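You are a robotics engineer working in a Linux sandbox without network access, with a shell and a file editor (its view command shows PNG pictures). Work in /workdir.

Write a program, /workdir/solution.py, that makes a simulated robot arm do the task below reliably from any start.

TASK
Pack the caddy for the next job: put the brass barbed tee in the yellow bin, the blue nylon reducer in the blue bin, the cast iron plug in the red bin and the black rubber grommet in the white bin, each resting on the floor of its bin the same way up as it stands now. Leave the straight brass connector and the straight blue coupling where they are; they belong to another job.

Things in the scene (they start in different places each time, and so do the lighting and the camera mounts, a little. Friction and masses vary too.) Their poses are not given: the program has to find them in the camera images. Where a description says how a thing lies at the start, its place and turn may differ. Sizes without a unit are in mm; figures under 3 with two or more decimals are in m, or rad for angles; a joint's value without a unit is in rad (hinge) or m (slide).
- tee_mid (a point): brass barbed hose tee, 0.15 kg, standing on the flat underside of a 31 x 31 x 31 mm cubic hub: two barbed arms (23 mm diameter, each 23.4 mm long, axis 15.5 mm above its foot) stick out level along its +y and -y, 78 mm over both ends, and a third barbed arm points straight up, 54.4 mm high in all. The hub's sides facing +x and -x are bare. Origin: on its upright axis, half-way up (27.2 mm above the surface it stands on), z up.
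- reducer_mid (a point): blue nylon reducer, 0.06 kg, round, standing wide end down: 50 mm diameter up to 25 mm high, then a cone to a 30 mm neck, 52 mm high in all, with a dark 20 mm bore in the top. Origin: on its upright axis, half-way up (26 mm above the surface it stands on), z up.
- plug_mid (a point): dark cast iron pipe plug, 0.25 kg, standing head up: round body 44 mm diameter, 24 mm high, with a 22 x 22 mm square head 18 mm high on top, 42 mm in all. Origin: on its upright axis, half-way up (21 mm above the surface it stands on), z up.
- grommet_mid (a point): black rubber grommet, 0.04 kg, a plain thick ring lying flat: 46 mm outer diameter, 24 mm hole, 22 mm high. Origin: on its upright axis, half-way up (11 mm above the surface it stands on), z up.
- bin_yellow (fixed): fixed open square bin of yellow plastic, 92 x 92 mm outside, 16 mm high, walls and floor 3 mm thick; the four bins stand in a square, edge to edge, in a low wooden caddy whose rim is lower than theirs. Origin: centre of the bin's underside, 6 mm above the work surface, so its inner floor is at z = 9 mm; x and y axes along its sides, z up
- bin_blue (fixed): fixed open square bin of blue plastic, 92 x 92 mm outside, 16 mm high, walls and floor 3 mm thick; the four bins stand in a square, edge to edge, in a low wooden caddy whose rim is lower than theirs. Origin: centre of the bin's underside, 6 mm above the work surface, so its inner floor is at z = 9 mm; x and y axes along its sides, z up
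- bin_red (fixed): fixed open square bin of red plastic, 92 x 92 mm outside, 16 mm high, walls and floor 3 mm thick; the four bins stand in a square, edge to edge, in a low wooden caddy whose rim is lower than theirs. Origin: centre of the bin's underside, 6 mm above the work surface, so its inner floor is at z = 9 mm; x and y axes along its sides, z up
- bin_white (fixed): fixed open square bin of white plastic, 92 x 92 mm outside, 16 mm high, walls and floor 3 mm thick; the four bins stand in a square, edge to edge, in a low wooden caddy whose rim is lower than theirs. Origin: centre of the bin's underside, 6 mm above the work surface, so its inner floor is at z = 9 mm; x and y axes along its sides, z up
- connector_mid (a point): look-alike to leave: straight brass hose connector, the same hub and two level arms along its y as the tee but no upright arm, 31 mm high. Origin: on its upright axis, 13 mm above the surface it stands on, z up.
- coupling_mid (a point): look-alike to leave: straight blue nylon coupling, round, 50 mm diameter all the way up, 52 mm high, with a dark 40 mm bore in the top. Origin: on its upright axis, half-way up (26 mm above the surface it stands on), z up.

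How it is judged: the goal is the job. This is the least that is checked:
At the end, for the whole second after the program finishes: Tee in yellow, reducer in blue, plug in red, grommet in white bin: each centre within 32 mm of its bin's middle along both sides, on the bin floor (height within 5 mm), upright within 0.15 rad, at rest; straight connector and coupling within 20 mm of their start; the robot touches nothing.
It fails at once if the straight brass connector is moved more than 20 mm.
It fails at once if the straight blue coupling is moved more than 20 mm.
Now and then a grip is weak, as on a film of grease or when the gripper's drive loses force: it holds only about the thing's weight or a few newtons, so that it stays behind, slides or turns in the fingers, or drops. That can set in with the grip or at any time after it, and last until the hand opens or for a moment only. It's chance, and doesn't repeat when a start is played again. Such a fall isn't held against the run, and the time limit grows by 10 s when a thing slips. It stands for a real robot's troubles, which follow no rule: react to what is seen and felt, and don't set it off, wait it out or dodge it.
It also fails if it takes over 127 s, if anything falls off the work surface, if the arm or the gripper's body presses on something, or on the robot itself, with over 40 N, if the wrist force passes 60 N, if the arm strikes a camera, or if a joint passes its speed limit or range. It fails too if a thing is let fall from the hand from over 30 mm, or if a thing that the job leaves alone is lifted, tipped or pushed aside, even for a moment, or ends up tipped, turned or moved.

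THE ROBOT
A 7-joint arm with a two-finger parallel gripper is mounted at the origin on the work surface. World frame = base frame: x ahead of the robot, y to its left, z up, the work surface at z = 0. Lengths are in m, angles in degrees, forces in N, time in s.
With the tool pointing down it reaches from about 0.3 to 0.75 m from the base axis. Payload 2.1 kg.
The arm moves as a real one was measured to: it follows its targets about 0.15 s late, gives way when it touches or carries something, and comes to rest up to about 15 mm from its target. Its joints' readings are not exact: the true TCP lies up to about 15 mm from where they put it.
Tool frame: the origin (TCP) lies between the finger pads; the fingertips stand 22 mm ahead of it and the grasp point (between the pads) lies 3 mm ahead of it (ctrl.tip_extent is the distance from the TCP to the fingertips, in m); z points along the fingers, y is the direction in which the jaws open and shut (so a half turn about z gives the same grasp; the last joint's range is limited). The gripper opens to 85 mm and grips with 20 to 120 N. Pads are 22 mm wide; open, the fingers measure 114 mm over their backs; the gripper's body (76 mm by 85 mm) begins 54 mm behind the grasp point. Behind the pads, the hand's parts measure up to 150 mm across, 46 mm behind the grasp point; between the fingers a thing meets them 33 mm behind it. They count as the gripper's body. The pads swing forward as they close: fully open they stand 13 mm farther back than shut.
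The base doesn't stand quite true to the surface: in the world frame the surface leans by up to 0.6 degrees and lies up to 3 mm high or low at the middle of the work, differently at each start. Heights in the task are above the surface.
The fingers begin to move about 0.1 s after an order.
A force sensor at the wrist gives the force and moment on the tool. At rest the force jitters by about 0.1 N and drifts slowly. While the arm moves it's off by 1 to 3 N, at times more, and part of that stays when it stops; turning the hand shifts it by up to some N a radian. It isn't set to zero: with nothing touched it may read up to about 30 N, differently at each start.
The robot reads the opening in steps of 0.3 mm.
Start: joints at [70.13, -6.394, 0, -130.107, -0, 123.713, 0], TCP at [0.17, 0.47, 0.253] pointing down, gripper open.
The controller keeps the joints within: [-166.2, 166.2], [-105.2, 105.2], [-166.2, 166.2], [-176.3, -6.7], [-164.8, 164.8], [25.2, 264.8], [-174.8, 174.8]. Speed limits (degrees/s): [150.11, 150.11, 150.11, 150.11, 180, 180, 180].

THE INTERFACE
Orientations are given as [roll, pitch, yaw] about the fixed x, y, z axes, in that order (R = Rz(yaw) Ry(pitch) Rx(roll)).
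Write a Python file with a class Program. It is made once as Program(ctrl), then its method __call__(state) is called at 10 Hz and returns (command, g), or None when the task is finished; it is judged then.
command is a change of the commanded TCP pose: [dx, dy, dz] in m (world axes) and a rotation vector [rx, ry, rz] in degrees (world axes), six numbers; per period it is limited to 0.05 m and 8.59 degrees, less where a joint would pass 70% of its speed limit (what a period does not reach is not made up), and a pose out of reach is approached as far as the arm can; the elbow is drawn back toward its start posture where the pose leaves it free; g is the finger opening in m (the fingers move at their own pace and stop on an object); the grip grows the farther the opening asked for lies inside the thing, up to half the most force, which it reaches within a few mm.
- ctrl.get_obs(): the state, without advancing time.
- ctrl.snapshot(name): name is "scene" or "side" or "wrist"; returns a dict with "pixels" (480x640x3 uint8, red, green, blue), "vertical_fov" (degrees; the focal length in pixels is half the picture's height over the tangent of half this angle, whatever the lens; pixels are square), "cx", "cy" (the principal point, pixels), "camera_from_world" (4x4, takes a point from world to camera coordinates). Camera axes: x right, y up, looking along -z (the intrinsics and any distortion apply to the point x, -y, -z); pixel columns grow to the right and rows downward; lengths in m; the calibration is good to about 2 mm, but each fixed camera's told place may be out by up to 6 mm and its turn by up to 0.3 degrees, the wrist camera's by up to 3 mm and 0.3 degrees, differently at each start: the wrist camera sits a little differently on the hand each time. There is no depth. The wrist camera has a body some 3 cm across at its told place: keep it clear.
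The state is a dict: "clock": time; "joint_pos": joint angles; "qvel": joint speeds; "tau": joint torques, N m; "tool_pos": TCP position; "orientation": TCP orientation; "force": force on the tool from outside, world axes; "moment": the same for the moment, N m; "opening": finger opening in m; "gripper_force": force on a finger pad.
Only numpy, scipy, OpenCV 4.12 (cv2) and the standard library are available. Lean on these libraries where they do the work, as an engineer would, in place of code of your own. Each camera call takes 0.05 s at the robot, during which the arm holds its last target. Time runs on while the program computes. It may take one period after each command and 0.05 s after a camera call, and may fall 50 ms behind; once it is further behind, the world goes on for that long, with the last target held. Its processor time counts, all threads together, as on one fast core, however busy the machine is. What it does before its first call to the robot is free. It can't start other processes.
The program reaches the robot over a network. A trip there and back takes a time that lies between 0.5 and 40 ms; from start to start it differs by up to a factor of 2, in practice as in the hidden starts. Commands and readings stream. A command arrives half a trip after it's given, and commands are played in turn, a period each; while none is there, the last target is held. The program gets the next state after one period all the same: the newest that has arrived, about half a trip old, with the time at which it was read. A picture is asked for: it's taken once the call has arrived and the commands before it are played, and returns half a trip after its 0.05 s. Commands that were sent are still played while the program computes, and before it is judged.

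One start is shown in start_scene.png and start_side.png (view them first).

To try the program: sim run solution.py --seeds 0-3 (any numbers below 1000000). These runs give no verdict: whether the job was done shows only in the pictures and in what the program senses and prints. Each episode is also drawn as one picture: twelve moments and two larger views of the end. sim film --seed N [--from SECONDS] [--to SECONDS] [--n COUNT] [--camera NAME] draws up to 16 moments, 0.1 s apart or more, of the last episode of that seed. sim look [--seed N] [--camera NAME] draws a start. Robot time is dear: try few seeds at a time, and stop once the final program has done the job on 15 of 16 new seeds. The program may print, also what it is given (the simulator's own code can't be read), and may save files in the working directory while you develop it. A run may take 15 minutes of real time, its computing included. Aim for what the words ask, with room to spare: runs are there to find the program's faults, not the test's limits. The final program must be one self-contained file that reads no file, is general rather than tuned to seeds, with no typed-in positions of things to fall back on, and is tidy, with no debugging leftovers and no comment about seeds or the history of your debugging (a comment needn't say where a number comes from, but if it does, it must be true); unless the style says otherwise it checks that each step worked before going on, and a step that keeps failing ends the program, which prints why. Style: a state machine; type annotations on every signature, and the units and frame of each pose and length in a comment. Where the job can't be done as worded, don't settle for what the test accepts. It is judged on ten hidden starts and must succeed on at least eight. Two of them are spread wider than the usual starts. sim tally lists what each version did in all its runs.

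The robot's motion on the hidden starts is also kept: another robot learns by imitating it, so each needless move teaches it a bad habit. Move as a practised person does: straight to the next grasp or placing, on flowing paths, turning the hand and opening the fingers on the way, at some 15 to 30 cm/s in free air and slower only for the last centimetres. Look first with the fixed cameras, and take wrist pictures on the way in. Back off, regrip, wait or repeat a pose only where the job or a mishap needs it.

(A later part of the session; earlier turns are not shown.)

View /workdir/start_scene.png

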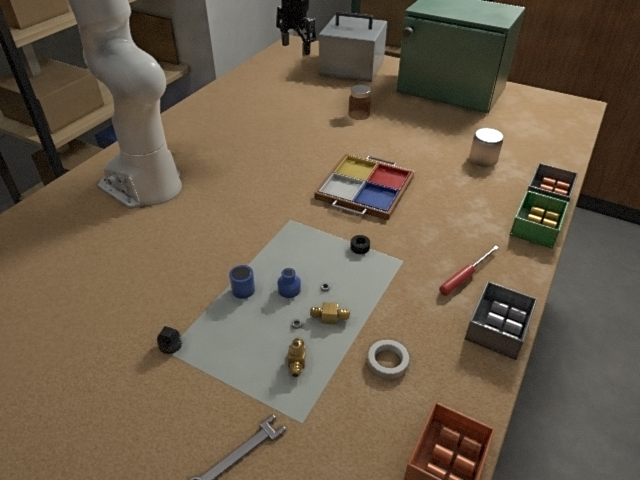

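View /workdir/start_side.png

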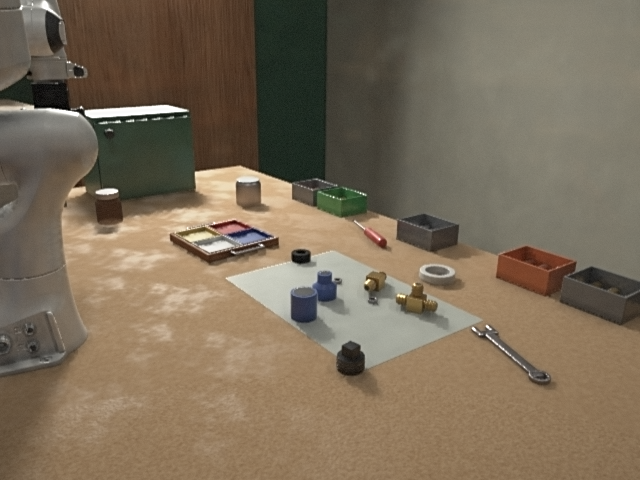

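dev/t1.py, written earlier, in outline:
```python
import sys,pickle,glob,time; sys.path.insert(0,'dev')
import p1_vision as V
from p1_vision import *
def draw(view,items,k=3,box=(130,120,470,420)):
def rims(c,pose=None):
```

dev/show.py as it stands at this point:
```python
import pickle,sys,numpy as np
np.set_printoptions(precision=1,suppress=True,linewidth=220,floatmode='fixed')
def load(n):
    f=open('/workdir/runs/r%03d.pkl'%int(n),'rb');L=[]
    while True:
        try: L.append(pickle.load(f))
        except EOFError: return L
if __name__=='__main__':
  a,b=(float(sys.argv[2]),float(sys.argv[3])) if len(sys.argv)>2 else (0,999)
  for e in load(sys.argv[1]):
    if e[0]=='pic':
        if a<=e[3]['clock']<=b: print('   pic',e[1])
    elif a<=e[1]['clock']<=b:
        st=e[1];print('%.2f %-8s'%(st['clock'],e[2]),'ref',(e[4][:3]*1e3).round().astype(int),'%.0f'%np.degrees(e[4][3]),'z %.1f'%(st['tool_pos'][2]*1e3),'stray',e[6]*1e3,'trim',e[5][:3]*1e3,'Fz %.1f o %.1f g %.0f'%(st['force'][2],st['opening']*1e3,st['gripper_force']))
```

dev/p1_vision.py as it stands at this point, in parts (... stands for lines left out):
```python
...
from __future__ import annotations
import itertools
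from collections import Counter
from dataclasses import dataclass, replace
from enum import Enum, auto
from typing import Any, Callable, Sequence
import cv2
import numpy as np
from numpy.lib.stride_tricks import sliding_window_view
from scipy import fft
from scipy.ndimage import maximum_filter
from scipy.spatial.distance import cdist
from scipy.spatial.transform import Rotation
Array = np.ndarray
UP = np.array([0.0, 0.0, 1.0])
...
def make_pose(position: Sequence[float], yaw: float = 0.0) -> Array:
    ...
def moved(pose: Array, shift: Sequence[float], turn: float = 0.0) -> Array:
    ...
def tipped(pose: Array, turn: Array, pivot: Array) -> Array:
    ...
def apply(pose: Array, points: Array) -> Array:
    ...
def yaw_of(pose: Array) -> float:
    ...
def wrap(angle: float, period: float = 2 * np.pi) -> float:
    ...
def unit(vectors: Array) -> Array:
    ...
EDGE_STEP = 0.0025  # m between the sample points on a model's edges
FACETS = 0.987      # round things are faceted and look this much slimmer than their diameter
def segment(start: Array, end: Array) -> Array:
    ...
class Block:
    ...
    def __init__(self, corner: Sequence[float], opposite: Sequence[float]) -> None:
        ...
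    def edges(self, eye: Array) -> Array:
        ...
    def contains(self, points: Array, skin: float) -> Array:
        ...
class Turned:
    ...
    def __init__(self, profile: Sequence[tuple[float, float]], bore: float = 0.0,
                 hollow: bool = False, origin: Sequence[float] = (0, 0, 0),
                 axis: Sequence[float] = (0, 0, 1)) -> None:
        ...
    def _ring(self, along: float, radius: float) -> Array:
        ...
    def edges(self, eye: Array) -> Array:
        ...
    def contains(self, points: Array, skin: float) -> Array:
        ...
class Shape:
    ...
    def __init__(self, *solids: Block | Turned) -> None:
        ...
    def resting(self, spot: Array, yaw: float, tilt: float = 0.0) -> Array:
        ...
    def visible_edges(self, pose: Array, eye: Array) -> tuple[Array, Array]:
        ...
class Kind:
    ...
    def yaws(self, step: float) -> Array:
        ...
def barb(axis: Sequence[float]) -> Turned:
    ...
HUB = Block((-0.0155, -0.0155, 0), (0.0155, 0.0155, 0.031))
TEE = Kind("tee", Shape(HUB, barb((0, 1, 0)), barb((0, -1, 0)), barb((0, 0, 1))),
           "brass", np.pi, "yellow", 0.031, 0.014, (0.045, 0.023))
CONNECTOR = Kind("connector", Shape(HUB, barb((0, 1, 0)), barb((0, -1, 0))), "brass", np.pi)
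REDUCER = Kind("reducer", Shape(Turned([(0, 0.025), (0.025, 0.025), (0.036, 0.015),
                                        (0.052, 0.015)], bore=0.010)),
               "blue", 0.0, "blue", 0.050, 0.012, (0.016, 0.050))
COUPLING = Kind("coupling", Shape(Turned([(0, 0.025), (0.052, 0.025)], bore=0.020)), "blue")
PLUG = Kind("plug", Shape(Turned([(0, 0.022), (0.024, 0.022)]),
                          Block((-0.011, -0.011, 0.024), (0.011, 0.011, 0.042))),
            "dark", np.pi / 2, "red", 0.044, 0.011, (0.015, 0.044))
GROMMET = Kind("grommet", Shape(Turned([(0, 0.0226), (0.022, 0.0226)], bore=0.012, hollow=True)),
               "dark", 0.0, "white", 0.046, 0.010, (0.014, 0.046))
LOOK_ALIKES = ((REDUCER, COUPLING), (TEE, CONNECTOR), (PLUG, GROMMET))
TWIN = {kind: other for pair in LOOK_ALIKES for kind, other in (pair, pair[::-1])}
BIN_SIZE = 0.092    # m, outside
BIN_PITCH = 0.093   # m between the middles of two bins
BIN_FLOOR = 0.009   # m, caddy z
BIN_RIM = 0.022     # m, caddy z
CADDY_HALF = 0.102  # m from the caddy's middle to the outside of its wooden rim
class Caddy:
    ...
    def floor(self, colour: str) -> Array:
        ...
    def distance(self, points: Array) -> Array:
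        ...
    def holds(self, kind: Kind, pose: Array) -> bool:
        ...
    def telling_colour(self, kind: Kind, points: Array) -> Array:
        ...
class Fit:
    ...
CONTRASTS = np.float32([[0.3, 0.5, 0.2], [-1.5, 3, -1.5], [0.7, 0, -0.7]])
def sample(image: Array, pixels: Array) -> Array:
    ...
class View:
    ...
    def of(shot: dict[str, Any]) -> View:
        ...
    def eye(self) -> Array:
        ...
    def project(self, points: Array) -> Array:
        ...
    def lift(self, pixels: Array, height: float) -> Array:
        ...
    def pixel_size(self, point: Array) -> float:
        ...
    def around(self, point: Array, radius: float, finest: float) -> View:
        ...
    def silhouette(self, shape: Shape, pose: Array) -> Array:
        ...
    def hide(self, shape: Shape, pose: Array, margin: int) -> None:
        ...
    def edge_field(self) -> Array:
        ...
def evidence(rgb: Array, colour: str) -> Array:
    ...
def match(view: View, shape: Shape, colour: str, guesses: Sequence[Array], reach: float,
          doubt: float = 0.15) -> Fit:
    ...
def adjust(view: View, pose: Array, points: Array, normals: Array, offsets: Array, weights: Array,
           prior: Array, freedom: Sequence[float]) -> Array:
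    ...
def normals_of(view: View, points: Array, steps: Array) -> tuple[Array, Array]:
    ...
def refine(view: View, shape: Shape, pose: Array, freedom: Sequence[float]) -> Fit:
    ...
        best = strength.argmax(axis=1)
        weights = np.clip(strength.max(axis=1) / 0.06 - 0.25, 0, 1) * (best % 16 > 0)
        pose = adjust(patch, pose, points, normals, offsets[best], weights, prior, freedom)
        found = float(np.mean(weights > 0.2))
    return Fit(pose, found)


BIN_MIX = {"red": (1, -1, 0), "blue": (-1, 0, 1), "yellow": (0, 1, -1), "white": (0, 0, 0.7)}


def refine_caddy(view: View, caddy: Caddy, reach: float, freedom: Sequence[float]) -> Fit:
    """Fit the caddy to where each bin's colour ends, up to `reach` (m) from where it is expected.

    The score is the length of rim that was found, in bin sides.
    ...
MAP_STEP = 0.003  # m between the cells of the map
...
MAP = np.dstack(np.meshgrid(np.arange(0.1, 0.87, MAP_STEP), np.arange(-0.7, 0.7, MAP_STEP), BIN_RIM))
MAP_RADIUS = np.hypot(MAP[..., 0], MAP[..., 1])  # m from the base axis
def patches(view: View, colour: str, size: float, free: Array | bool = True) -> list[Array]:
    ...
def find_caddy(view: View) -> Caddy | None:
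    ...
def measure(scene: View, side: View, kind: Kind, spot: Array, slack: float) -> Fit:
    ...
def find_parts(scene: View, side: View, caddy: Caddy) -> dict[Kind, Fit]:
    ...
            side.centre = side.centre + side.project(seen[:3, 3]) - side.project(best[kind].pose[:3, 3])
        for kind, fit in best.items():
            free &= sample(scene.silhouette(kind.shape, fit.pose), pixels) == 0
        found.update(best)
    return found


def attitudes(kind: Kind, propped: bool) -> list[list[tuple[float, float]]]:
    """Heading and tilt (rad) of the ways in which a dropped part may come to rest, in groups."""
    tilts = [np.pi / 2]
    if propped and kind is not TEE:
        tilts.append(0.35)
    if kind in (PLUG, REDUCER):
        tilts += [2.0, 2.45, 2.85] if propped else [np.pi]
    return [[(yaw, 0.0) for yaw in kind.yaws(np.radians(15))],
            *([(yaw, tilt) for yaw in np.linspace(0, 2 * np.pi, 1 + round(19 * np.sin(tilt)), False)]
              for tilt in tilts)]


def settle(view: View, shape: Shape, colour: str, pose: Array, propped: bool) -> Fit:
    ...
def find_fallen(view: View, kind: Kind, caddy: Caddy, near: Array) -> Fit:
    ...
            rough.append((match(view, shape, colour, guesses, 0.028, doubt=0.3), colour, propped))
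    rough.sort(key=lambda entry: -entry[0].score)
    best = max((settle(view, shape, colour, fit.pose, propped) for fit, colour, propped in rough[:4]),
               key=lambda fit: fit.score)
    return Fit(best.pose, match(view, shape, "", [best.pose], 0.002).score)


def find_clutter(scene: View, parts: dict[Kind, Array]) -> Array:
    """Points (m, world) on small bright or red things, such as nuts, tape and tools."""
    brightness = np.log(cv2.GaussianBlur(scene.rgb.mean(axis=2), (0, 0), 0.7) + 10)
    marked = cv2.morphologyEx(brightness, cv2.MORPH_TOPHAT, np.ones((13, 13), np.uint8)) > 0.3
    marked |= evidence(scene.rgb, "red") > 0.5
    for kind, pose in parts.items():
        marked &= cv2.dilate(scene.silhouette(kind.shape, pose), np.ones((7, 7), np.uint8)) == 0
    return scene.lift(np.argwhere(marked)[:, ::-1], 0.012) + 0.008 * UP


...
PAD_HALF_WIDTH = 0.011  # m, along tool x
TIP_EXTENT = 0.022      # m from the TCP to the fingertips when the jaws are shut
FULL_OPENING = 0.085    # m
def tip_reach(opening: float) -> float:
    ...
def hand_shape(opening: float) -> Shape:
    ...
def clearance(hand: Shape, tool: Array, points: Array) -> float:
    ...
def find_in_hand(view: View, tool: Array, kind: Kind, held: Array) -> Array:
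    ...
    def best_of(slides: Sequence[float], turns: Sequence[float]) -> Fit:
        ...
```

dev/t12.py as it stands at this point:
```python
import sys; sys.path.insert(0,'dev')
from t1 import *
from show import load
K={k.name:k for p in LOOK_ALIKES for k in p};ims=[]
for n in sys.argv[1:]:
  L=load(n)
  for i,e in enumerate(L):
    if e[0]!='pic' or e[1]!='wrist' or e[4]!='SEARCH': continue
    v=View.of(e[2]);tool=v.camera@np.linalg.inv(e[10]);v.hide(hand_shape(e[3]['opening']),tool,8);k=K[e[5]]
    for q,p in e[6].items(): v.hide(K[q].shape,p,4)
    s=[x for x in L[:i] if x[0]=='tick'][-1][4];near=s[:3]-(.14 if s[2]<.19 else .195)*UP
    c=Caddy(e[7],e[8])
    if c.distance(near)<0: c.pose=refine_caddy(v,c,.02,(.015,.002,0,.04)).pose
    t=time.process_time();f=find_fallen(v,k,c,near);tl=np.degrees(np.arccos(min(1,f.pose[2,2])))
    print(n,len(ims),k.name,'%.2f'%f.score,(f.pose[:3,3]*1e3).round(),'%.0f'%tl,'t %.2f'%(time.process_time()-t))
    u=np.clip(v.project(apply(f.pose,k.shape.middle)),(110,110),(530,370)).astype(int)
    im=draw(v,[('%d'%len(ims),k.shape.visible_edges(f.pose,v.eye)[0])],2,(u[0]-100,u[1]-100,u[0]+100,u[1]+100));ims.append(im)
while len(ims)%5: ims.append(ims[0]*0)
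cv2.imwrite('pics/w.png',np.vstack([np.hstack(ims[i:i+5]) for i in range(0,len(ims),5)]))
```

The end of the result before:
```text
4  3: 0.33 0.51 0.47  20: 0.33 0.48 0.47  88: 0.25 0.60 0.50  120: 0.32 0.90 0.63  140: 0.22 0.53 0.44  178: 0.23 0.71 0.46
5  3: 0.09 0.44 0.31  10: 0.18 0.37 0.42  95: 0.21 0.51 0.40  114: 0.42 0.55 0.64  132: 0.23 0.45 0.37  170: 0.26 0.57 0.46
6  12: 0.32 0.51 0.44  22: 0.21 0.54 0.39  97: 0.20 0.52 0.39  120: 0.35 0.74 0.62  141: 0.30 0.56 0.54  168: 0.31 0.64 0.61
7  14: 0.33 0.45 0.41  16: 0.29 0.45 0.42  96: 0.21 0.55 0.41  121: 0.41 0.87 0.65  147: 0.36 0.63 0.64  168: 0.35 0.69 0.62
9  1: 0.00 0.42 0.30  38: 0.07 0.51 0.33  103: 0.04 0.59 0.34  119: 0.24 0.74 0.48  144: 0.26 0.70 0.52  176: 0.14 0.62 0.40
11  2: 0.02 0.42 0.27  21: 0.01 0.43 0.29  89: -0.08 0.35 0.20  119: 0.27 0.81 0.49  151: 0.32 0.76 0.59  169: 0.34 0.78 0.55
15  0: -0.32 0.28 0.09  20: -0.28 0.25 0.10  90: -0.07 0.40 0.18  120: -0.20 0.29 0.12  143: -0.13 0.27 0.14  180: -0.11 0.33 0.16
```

```bash
cd /workdir && python - <<'E'
s=open('dev/p1_vision.py').read()
s=s.replace('''BIN_MIX = {''','''def agreement(view: View, shape: Shape, pose: Array) -> float:
    """How well, from -1 to 1, a wrist view shows the edges of a model at `pose` (world)."""
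    patch = view.around(apply(pose, shape.middle), 1.3 * shape.radius + 0.005, 0.0007)
    points, steps = shape.visible_edges(pose, patch.eye)
    pixels, normals = normals_of(patch, points, steps)
    twice = 2 * np.arctan2(normals[:, 1:], normals[:, :1])
    field = sample(patch.edge_field(), pixels[:, None] + np.array([[-1], [0], [1]]) * normals[:, None])
    along = (field[..., 0] * np.cos(twice) + field[..., 1] * np.sin(twice)).max(axis=1)
    length = np.linalg.norm(patch.project(points + steps) - pixels, axis=1)
    seen = sample(patch.usable, pixels[:, None])[:, 0]
    return float(along @ length / max(seen @ length, length.sum() / 1.5))


BIN_MIX = {''')
open('dev/p1_vision.py','w').write(s)
E
cat > dev/t15.py <<'E'
import sys; sys.path.insert(0,'dev')
from t1 import *
from show import load
K={k.name:k for p in LOOK_ALIKES for k in p}
for n in sys.argv[1:]:
  L=load(n);out=''
  for i,e in enumerate(L):
    if e[0]!='pic' or e[1]!='wrist' or e[4] not in('WITHDRAW','REACH','DESCEND'): continue
    v=View.of(e[2]);tool=v.camera@np.linalg.inv(e[10]);v.hide(hand_shape(e[3]['opening']),tool,8);k=K[e[5]];p=e[6][e[5]]
    if e[4]=='WITHDRAW':
        r=match(v,k.shape,'',[p],.015);f=refine(v,k.shape,r.pose,(.005,.002,.02,.1))
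        out+=' [%s W %.2f %.2f A%.2f]'%(k.name[:3],r.score,f.score,agreement(v,k.shape,f.pose))
    else:
        r=match(v,k.shape,k.colour,[moved(p,UP*h) for h in(-.012,0,.012)],.04);f=refine(v,k.shape,r.pose,(.008,.008,0,.15))
        out+=' %.2f'%agreement(v,k.shape,f.pose)
  print(n,out)
E
export OMP_NUM_THREADS=1 OPENBLAS_NUM_THREADS=1; python dev/t15.py 0 1 2 3 4 5 6 7 8 9; python - <<'E'
import sys; sys.path.insert(0,'dev')
from show import *
for e in load(3):
    if e[0]=='pic' and e[5]=='plug': print(e[4],e[3]['clock'],e[3]['tool_pos']*1e3,{k:(v[:3,3]*1e3).round().tolist() for k,v in e[6].items()})
E
```

```text
0  0.69 0.77 [gro W 0.79 0.72 A0.74] 0.62 0.52 [plu W 0.90 0.63 A0.73] 0.48 0.52 [tee W 0.76 0.68 A0.48] 0.60 0.65 [red W 0.62 0.70 A0.51]
1  0.63 0.66 [red W 0.62 0.79 A0.50] 0.75 0.68 [plu W 0.80 0.80 A0.64] 0.68 0.73 [gro W 0.80 0.70 A0.70] 0.41 0.47 [tee W 0.70 0.70 A0.48]
2  0.31 0.49 [tee W 0.60 0.61 A0.50] 0.64 0.65 [red W 0.77 0.67 A0.54] 0.73 0.76 [gro W 0.77 0.85 A0.77] 0.63 0.59 [plu W 0.82 0.67 A0.66]
3  0.61 0.61 [red W 0.73 0.77 A0.49] 0.40 0.45
4  0.49 0.46 [tee W 0.45 0.70 A0.42] 0.65 0.62 [red W 0.76 0.69 A0.52] 0.65 0.67 [gro W 0.69 0.78 A0.63] 0.55 0.54 [plu W 0.86 0.73 A0.69]
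5  0.57 0.58 [plu W 0.79 0.74 A0.69] 0.69 0.64 [red W 0.82 0.79 A0.57] 0.48 0.49 [tee W 0.55 0.73 A0.49] 0.72 0.78 [gro W 0.90 0.83 A0.83]
6  0.63 0.67 [plu W 0.80 0.71 A0.65] 0.64 0.67 [red W 0.71 0.76 A0.50] 0.77 0.73 [gro W 0.89 0.87 A0.75] 0.42 0.46 [tee W 0.69 0.65 A0.50]
7  0.62 0.64 [red W 0.64 0.75 A0.47] 0.71 0.75 [gro W 0.82 0.80 A0.74] 0.49 0.50 [tee W 0.58 0.69 A0.47] 0.58 0.57 [plu W 0.93 0.79 A0.70]
8  0.45 0.46 0.46 0.46 0.41 [tee W 0.83 0.70 A0.51] 0.64 0.65 0.60 0.62 0.31 0.29 0.27 0.38 0.37 [plu W 0.37 0.52 A0.36] 0.72 0.77 0.74 [gro W 1.01 0.87 A0.83]
9  0.43 0.43 0.29
REACH 9.0333 [621.8  15.4 134.9] {'coupling': [748.0, -25.0, 1.0], 'tee': [490.0, -281.0, 1.0], 'connector': [461.0, -414.0, 1.0], 'plug': [653.0, -52.0, 1.0], 'grommet': [443.0, -161.0, 1.0], 'reducer': [535.0, 217.0, 12.0]}
DESCEND 9.5 [646.5 -48.4  99.4] {'coupling': [746.0, -28.0, 8.0], 'tee': [488.0, -283.0, 8.0], 'connector': [459.0, -417.0, 8.0], 'plug': [650.0, -54.0, 8.0], 'grommet': [441.0, -164.0, 8.0], 'reducer': [535.0, 217.0, 12.0]}
SEARCH 12.875 [637.4 -32.0 198.8] {'coupling': [746.0, -29.0, 5.0], 'tee': [488.0, -284.0, 5.0], 'connector': [460.0, -417.0, 5.0], 'grommet': [442.0, -165.0, 5.0], 'reducer': [535.0, 217.0, 12.0], 'plug': [656.0, -53.0, 3.0]}
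SEARCH 12.875 [637.4 -32.0 198.8] {'coupling': [746.0, -29.0, 5.0], 'tee': [488.0, -284.0, 5.0], 'connector': [460.0, -417.0, 5.0], 'grommet': [442.0, -165.0, 5.0], 'reducer': [535.0, 217.0, 12.0], 'plug': [656.0, -53.0, 3.0]}
SEARCH 12.875 [637.4 -32.0 198.8] {'coupling': [746.0, -29.0, 5.0], 'tee': [488.0, -284.0, 5.0], 'connector': [460.0, -417.0, 5.0], 'grommet': [442.0, -165.0, 5.0], 'reducer': [535.0, 217.0, 12.0], 'plug': [656.0, -53.0, 3.0]}
```

```bash
cd /workdir && python - <<'E'
s=open('dev/p1_vision.py').read()
a=s.index("def attitudes(");b=s.index("def find_clutter(")
s=s[:a]+'''def attitudes(kind: Kind, spot: Array, propped: bool) -> list[list[Array]]:
    """Poses (world) in which a dropped part may rest on `spot` (m, world), grouped by their tilt.

    There are more of them if it may be `propped` on a rim.
    """
    tilts = [np.pi / 2]
    if kind in (PLUG, REDUCER):
        tilts.append(2.1 if kind is PLUG else 1.93)  # on the shoulder and the narrow end
    if propped and kind is not TEE:
        tilts += [0.35] if kind is GROMMET else [0.35, 2.5]
    groups = [[kind.shape.resting(spot, yaw) for yaw in kind.yaws(np.radians(15))]]
    for tilt in tilts:
        yaws = np.linspace(0, 2 * np.pi, round(24 * np.sin(tilt)), endpoint=False)
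        poses = [kind.shape.resting(spot, yaw, tilt) for yaw in yaws]
        if kind is PLUG:  # its head may lie flat or on edge
            poses += [tipped(pose, pose[:3, 2] * np.pi / 4, pose[:3, 3]) for pose in poses]
        groups.append(poses)
    return groups


def settle(view: View, shape: Shape, colour: str, pose: Array, propped: bool) -> Fit:
    """Improve a rough pose (world) in ever smaller turns; if it may be `propped`, tip it too."""
    for step in (0.2, 0.12, 0.06):  # rad
        middle = apply(pose, shape.middle)
        axes = [UP, 2 * pose[:3, 2], *(np.eye(3)[:2] if propped else [])]
        guesses = [tipped(pose, way * step * axis, middle) for axis in axes for way in (-1, 1)]
        guesses += [moved(pose, UP * rise) for rise in ((0.0, 0.004) if propped else (0.0,))]
        pose = match(view, shape, colour, guesses, 0.005).pose
    pose = refine(view, shape, pose, (0.005, 0.003, 0.05 * propped, 0.1)).pose
    return Fit(pose, agreement(view, shape, pose))


def find_fallen(view: View, kind: Kind, caddy: Caddy, near: Array) -> Fit:
    """Find a part that may stand, lean or lie anywhere in a wrist view; scored by `agreement`.

    `near` (m, world) is the point on the work surface where it is most likely to be.
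    """
    shape = kind.shape
    spots = [*patches(view, kind.colour, 0.04, caddy.telling_colour(kind, MAP))[:2], near]
    if kind.colour != "dark" and caddy.distance(near) < 0.05:
        spots.append(caddy.floor(kind.bin_colour))
    rough = []
    for index, spot in enumerate(spots):
        if any(np.linalg.norm((spot - earlier)[:2]) < 0.015 for earlier in spots[:index]):
            continue
        ground = caddy.pose[2, 3] + BIN_FLOOR if caddy.distance(spot) < 0 else near[2]
        # Bare iron mirrors its surroundings, so the plug's colour says little about its outline.
        colour = kind.colour if caddy.telling_colour(kind, spot) and kind is not PLUG else ""
        propped = bool(caddy.distance(spot) < 0.06)
        for guesses in attitudes(kind, np.r_[spot[:2], ground], propped):
            rough.append((match(view, shape, colour, guesses, 0.024, doubt=0.3), colour, propped))

    def odds(fit: Fit) -> float:
        """The score, with a part that stands and one that is close by thought more likely."""
        away = float(np.linalg.norm((apply(fit.pose, shape.middle) - near)[:2]))
        return fit.score + 0.08 * (fit.pose[2, 2] > 0.99) - 1.5 * max(away - 0.04, 0)

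    rough.sort(key=lambda entry: -odds(entry[0]))
    return max((settle(view, shape, colour, fit.pose, propped) for fit, colour, propped in rough[:5]),
               key=odds)


'''+s[b:]
open('dev/p1_vision.py','w').write(s)
s=open('dev/t12.py').read()
s=s.replace("    c=Caddy(","    if n=='3': near=np.array([.65,-.048,.004])\n    c=Caddy(")
open('dev/t12.py','w').write(s)
E
export OMP_NUM_THREADS=1 OPENBLAS_NUM_THREADS=1; python dev/t12.py 8 9 3
```

View /workdir/pics/w.png

```text
8 0 tee 0.45 [492.0  10.0  15.0] 90 t 0.68
8 1 tee 0.48 [484.0  14.0  16.0] 90 t 0.58
8 2 tee 0.38 [ 381.0 -483.0    1.0] 0 t 0.60
8 3 reducer 0.48 [426.0 226.0  14.0] 2 t 0.51
8 4 plug 0.64 [528.0 319.0  44.0] 120 t 1.07
8 5 plug 0.64 [527.0 315.0  43.0] 113 t 1.04
8 6 plug 0.61 [529.0 314.0  46.0] 120 t 0.79
8 7 plug 0.65 [530.0 312.0  44.0] 121 t 0.80
8 8 grommet 0.69 [450.0 271.0  24.0] 21 t 0.44
9 9 plug 0.53 [644.0 172.0  54.0] 146 t 1.01
9 10 plug 0.57 [643.0 178.0  60.0] 151 t 1.03
9 11 plug 0.57 [642.0 177.0  60.0] 150 t 1.02
9 12 plug 0.54 [643.0 177.0  57.0] 152 t 0.78
9 13 plug 0.59 [642.0 177.0  62.0] 152 t 1.03
9 14 plug 0.56 [644.0 178.0  56.0] 154 t 1.03
3 15 plug 0.51 [ 739.0 -191.0   35.0] 120 t 0.70
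```

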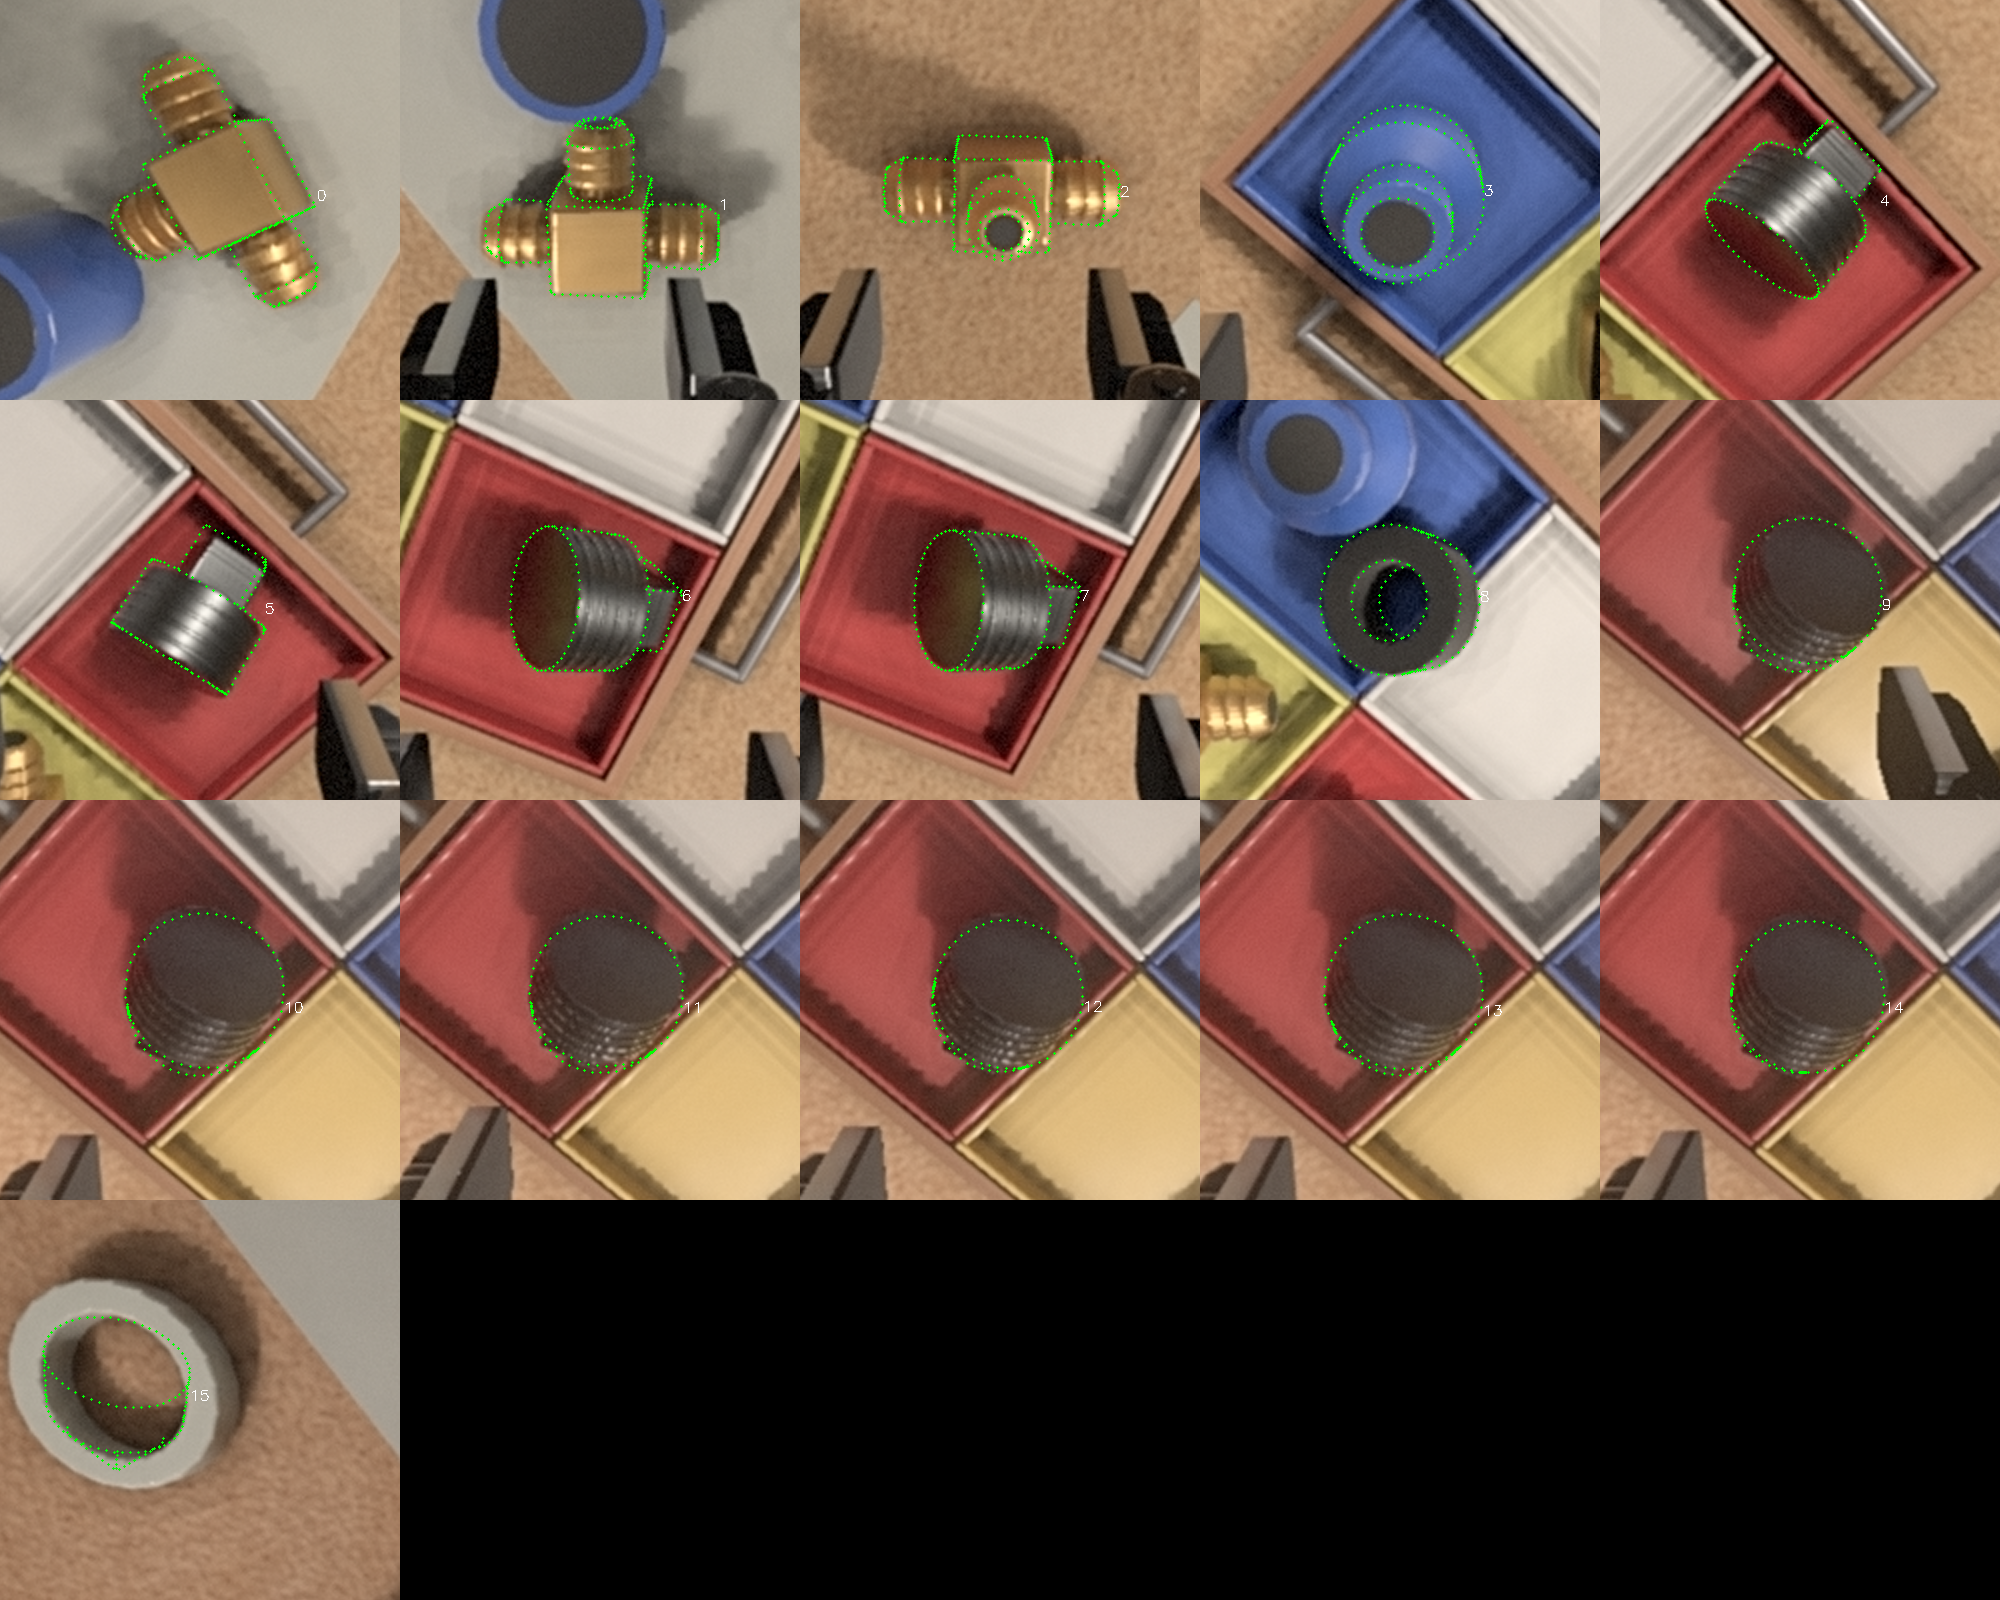

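```bash
cd /workdir && sed -i 's/for q,p in e\[6\].items(): v.hide(K\[q\].shape,p,4)/[v.hide(K[q].shape,p,4) for q,p in e[6].items() if q!=k.name]/' dev/t12.py && export OMP_NUM_THREADS=1 OPENBLAS_NUM_THREADS=1; python dev/t12.py 3
cat > dev/t16.py <<'E'
# find_fallen on every approach / withdraw picture, where the part is known to be upright
import sys; sys.path.insert(0,'dev')
from t1 import *
from show import load
K={k.name:k for p in LOOK_ALIKES for k in p};rng=np.random.default_rng(0)
for n in sys.argv[1:]:
  L=load(n);out='';last=None
  for i,e in enumerate(L):
    if e[0]!='pic' or e[1]!='wrist' or e[4] not in('WITHDRAW','REACH','DESCEND'): continue
    if last==(e[4]=='WITHDRAW',e[5]):  pass
    else:
        last=(e[4]=='WITHDRAW',e[5])
        if e[4]!='WITHDRAW': continue
    v=View.of(e[2]);tool=v.camera@np.linalg.inv(e[10]);v.hide(hand_shape(e[3]['opening']),tool,8);k=K[e[5]];p=e[6][e[5]]
    [v.hide(K[q].shape,x,4) for q,x in e[6].items() if q!=k.name]
    f=find_fallen(v,k,Caddy(e[7],e[8]),p[:3,3]+np.r_[rng.normal(0,.012,2),0])
    out+=' [%s%s %.2f d%.0f t%.0f]'%(k.name[:3],e[4][0],f.score,np.linalg.norm((f.pose-p)[:2,3])*1e3,np.degrees(np.arccos(min(1,f.pose[2,2]))))
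  print(n,out)
E
for a in "0 1" "2 3" "4 5" "6 7"; do python dev/t16.py $a & done; wait
```

```text
3 0 plug 0.44 [656.0 -61.0   5.0] 0 t 0.73
2  [teeR 0.49 d7 t0] [teeW 0.49 d1 t2] [redD 0.65 d3 t0] [redW 0.54 d2 t1] [groD 0.76 d2 t0] [groW 0.71 d2 t13] [pluD 0.61 d2 t0] [pluW 0.68 d3 t2]
3  [redD 0.61 d4 t0] [redW 0.50 d4 t1] [pluD 0.46 d1 t0]
0  [groR 0.77 d6 t0] [groW 0.74 d5 t1] [pluR 0.52 d1 t0] [pluW 0.74 d6 t3] [teeR 0.52 d4 t0] [teeW 0.47 d2 t2] [redR 0.65 d5 t0] [redW 0.51 d3 t1]
1  [redD 0.66 d4 t0] [redW 0.49 d3 t1] [pluD 0.67 d3 t0] [pluW 0.64 d2 t1] [groD 0.74 d4 t0] [groW 0.72 d1 t4] [teeD 0.47 d1 t0] [teeW 0.48 d3 t2]
4  [teeD 0.46 d4 t0] [teeW 0.41 d3 t1] [redD 0.62 d3 t0] [redW 0.52 d2 t1] [groD 0.68 d3 t0] [groW 0.61 d4 t12] [pluD 0.55 d4 t0] [pluW 0.70 d3 t1]
5  [pluD 0.58 d0 t0] [pluW 0.70 d2 t1] [redD 0.64 d2 t0] [redW 0.57 d2 t1] [teeD 0.49 d3 t0] [teeW 0.51 d1 t2] [groD 0.78 d2 t0] [groW 0.84 d1 t0]
6  [pluD 0.67 d1 t0] [pluW 0.65 d2 t1] [redD 0.67 d2 t0] [redW 0.50 d1 t1] [groD 0.73 d3 t0] [groW 0.75 d3 t1] [teeR 0.43 d1 t0] [teeW 0.50 d8 t2]
7  [redD 0.63 d4 t0] [redW 0.48 d2 t1] [groD 0.75 d1 t0] [groW 0.72 d2 t5] [teeD 0.50 d2 t0] [teeW 0.45 d3 t4] [pluD 0.57 d1 t0] [pluW 0.70 d3 t0]
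```

```bash
cd /workdir && python dev/show.py 3 9.9 12.0; python - <<'E'
import sys; sys.path.insert(0,'dev')
from show import *
for n in range(10):
    L=[e for e in load(n) if e[0]=='tick'];o=''
    import itertools
    for (k,s),g in itertools.groupby(L,key=lambda e:(e[3],e[2] in('CARRY','SET_DOWN'))):
        g=list(g)
        if s: f=[e[1]['gripper_force'] for e in g];o+=' %s %s..min%.0f(%.1fs)'%(k[:3],[round(x) for x in f[:3]],min(f[2:] or [0]),len(g)/10)
    print(n,o)
e=[e for e in load(0) if e[0]=='pic'][3];print(e[10]*1000)
E
```

```text
9.97 DESCEND  ref [651 -55  35] 56 z 50.3 stray [-1.6 -0.2 -1.4] trim [0.3 1.1 2.0] Fz -2.5 o 64.1 g 0
10.07 GRIP     ref [651 -55  35] 56 z 39.5 stray [-0.4 -0.0 -2.3] trim [0.2 1.5 2.2] Fz -2.6 o 64.1 g 0
10.18 GRIP     ref [651 -55  35] 56 z 33.8 stray [-0.0 -1.2 -2.5] trim [0.2 1.5 2.2] Fz -2.6 o 64.1 g 0
10.28 GRIP     ref [651 -55  35] 56 z 33.0 stray [ 0.5 -1.9 -2.4] trim [0.2 1.5 2.2] Fz 2.8 o 53.2 g 3
10.38 CARRY    ref [651 -55  44] 56 z 34.2 stray [ 1.3 -1.3 -1.2] trim [0.2 1.5 2.2] Fz -3.3 o 41.7 g 61
10.47 CARRY    ref [651 -55  58] 56 z 34.2 stray [ 0.9 -0.9 -1.2] trim [-0.3  1.9  2.8] Fz -4.6 o 41.7 g 61
10.57 CARRY    ref [646 -48  76] 56 z 34.7 stray [ 0.5 -0.5 -1.6] trim [-0.3  1.9  3.3] Fz -6.1 o 41.7 g 61
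10.68 CARRY    ref [638 -36  92] 56 z 41.3 stray [ 1.4 -0.0 -4.3] trim [-0.8  1.7  3.9] Fz -4.2 o 43.4 g 6
10.78 SEARCH   ref [635 -31 110] 56 z 58.6 stray [ 4.1  1.3 -1.7] trim [-2.6  1.1  3.9] Fz -3.0 o 35.3 g 0
10.88 SEARCH   ref [635 -31 128] 56 z 81.5 stray [5.9 0.1 3.5] trim [-3.2  1.3  3.8] Fz -1.5 o 19.3 g 0
10.97 SEARCH   ref [635 -31 146] 56 z 103.5 stray [ 4.7 -0.8  9.4] trim [-3.4  1.3  3.5] Fz -0.9 o 27.5 g 0
11.07 SEARCH   ref [635 -31 164] 56 z 123.2 stray [ 0.8  3.0 11.1] trim [-3.4  0.9  3.2] Fz -0.5 o 42.4 g 0
11.18 SEARCH   ref [635 -31 180] 56 z 140.8 stray [-1.8  5.1 10.7] trim [-2.5 -1.3  2.8] Fz -1.6 o 57.0 g 0
11.28 SEARCH   ref [635 -31 191] 56 z 156.4 stray [-4.0  4.9  8.4] trim [-0.9 -2.5  2.5] Fz -2.3 o 71.5 g 0
11.38 SEARCH   ref [635 -31 198] 56 z 172.3 stray [-5.2  4.2  6.5] trim [ 0.5 -3.0  2.3] Fz -1.6 o 84.1 g 0
11.47 SEARCH   ref [635 -31 200] 56 z 187.3 stray [-4.2  2.9  6.5] trim [ 1.2 -3.7  2.0] Fz -2.4 o 85.1 g 0
11.57 SEARCH   ref [635 -31 200] 56 z 197.8 stray [-1.7  1.8  6.2] trim [ 1.0 -4.0  1.6] Fz -1.7 o 85.1 g 0
11.68 SEARCH   ref [635 -31 200] 56 z 203.0 stray [-0.4  1.0  4.9] trim [ 1.0 -4.1  1.0] Fz -1.9 o 85.1 g 0
11.78 SEARCH   ref [635 -31 200] 56 z 203.8 stray [0.3 0.5 3.8] trim [ 0.9 -4.1  0.0] Fz -1.9 o 85.1 g 0
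11.88 SEARCH   ref [635 -31 200] 56 z 201.6 stray [0.8 0.1 1.6] trim [ 0.5 -4.1 -0.0] Fz -1.7 o 85.1 g 0
11.97 SEARCH   ref [635 -31 200] 56 z 199.1 stray [ 1.0 -0.2 -0.9] trim [ 0.2 -4.0  0.9] Fz -2.0 o 85.1 g 0
0  gro [61, 61, 61]..min61(2.9s) plu [62, 61, 61]..min61(3.4s) tee [61, 61, 61]..min61(3.7s) red [61, 62, 62]..min62(4.4s)
1  red [62, 62, 62]..min11(2.4s) plu [61, 61, 61]..min61(2.8s) gro [61, 61, 61]..min7(3.0s) tee [60, 60, 60]..min60(4.1s)
2  tee [61, 61, 61]..min61(2.2s) red [62, 62, 62]..min62(3.2s) gro [61, 61, 61]..min61(3.5s) plu [61, 61, 61]..min61(4.1s)
3  red [62, 62, 63]..min63(2.4s) plu [61, 61, 61]..min6(0.4s)
4  tee [60, 60, 60]..min60(2.8s) red [62, 62, 62]..min62(2.9s) gro [61, 61, 55]..min17(3.4s) plu [61, 61, 61]..min61(2.8s)
5  plu [61, 61, 61]..min25(2.4s) red [63, 62, 62]..min62(3.3s) tee [60, 60, 60]..min60(3.7s) gro [61, 61, 61]..min10(3.7s)
6  plu [61, 61, 61]..min61(1.9s) red [62, 62, 62]..min62(2.5s) gro [61, 61, 61]..min61(1.9s) tee [63, 63, 63]..min63(3.8s)
7  red [62, 62, 62]..min62(2.1s) gro [61, 61, 61]..min61(2.5s) tee [61, 61, 61]..min28(2.5s) plu [62, 62, 62]..min62(3.7s)
8  tee [60, 60, 60]..min0(1.3s) tee [58, 58, 58]..min58(4.5s) tee [61, 61, 61]..min61(4.3s) red [62, 62, 62]..min0(3.0s) plu [61, 61, 61]..min0(2.6s) plu [40, 45, 43]..min43(1.6s) gro [61, 61, 61]..min0(2.6s) gro [60, 60, 60]..min60(2.2s)
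9  plu [61, 61, 61]..min0(1.4s)
[[    0.6  -951.2  -308.5   -80.5]
 [-1000.0    -0.8     0.4    -4.6]
 [   -0.6   308.5  -951.2  -120.5]
 [    0.0     0.0     0.0  1000.0]]
```

```bash
cd /workdir && python - <<'E'
import sys; sys.path.insert(0,'dev')
from show import *
import itertools
for n in range(8):
    L=[e for e in load(n) if e[0]=='tick']
    for (k,s),g in itertools.groupby(L,key=lambda e:(e[3],e[2] in('CARRY','SET_DOWN'))):
        g=list(g)
        f=[e[1]['gripper_force'] for e in g]
        if s and min(f)<50:
            print(n,k,'t0 %.1f'%g[0][1]['clock']);print('  ',' '.join('%s%.0f/%.1f/z%.0f'%(e[2][0],e[1]['gripper_force'],e[1]['opening']*1e3,e[1]['tool_pos'][2]*1e3) for e in g))
E
```

```text
1 reducer t0 4.9
   C62/47.8/z30 C62/47.8/z32 C62/47.8/z32 C62/47.8/z38 C62/47.8/z53 C62/47.8/z71 C62/47.8/z86 C62/47.8/z93 C62/47.8/z93 C62/47.8/z89 C62/47.8/z86 C62/47.8/z86 C62/47.8/z86 C62/47.8/z84 S62/47.8/z80 S62/47.8/z75 S62/47.8/z64 S62/47.8/z56 S62/47.8/z49 S62/47.8/z44 S62/47.8/z42 S11/49.2/z41 S11/49.2/z39 S11/49.2/z37
1 grommet t0 17.4
   C61/43.1/z28 C61/43.1/z29 C61/43.1/z29 C9/44.4/z35 C7/44.7/z49 C7/44.7/z69 C7/44.7/z86 C7/44.7/z97 C7/44.7/z100 C7/44.7/z98 C7/44.7/z94 C7/44.7/z93 C7/44.7/z94 C7/44.7/z95 C7/44.7/z95 C7/44.7/z95 C7/44.7/z95 C7/44.7/z94 C7/44.7/z94 C7/44.7/z92 S7/44.7/z85 S7/44.7/z76 S7/44.7/z64 S7/44.7/z59 S7/44.7/z52 S7/44.7/z43 S7/44.7/z39 S7/44.7/z37 S7/44.7/z36 S7/44.7/z34
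3 plug t0 10.4
   C61/41.7/z34 C61/41.7/z34 C61/41.7/z35 C6/43.4/z41
4 grommet t0 18.1
   C61/43.7/z31 C61/43.4/z32 C55/43.1/z33 C18/44.4/z39 C17/44.4/z54 C17/44.4/z73 C17/44.4/z88 C17/44.4/z96 C17/44.4/z96 C17/44.4/z93 C17/44.4/z91 C17/44.4/z91 C17/44.4/z91 C17/44.4/z92 C17/44.4/z92 C17/44.4/z92 C17/44.4/z91 C17/44.4/z91 C17/44.4/z91 C17/44.4/z91 C17/44.4/z91 C17/44.4/z92 C17/44.4/z90 S17/44.4/z84 S17/44.4/z76 S17/44.4/z69 S17/44.4/z65 S17/44.4/z57 S17/44.4/z48 S17/44.4/z42 S17/44.4/z41 S17/44.4/z40 S17/44.4/z39 S17/44.4/z37
5 plug t0 4.8
   C61/41.7/z31 C61/41.7/z32 C61/41.7/z32 C61/41.7/z37 C61/41.7/z50 C25/43.1/z69 C63/41.4/z85 C63/41.4/z94 C63/41.4/z94 C63/41.4/z92 C63/41.4/z91 C63/41.4/z91 C63/41.4/z91 C63/41.4/z92 C63/41.4/z83 C63/41.4/z81 C63/41.4/z78 S63/41.4/z76 S63/41.4/z75 S63/41.4/z75 S63/41.4/z71 S63/41.4/z61 S63/41.4/z49 S63/41.4/z48
5 grommet t0 28.0
   C61/43.7/z26 C61/43.4/z28 C61/43.4/z28 C11/45.8/z35 C10/45.8/z50 C10/45.8/z71 C10/45.8/z89 C10/45.8/z100 C10/45.8/z103 C10/45.8/z100 C10/45.8/z97 C10/45.8/z96 C10/45.8/z97 C10/45.8/z98 C10/45.8/z98 C10/45.8/z98 C10/45.8/z96 C10/45.8/z94 C10/45.8/z92 C10/45.8/z92 C10/45.8/z93 C10/45.8/z93 C10/45.8/z95 C10/45.8/z95 C10/45.8/z94 C10/45.8/z93 C10/45.8/z83 C10/45.8/z77 S10/45.8/z72 S10/45.8/z69 S10/45.8/z70 S10/45.8/z66 S10/45.8/z57 S10/45.8/z45 S11/45.8/z38 S10/46.1/z36 S10/46.1/z36
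7 tee t0 16.5
   C61/29.8/z35 C61/29.8/z35 C61/29.8/z36 C30/30.5/z42 C28/30.5/z57 C28/30.5/z76 C28/30.5/z93 C28/30.5/z103 C28/30.5/z104 C28/30.5/z101 C28/30.5/z98 C28/30.5/z98 C28/30.5/z98 C28/30.5/z99 C28/30.5/z99 C28/30.5/z99 C28/30.5/z99 C28/30.5/z99 C28/30.5/z98 C28/30.5/z96 C28/30.5/z89 S28/30.5/z76 S28/30.5/z62 S65/29.8/z47 S65/29.8/z46
```

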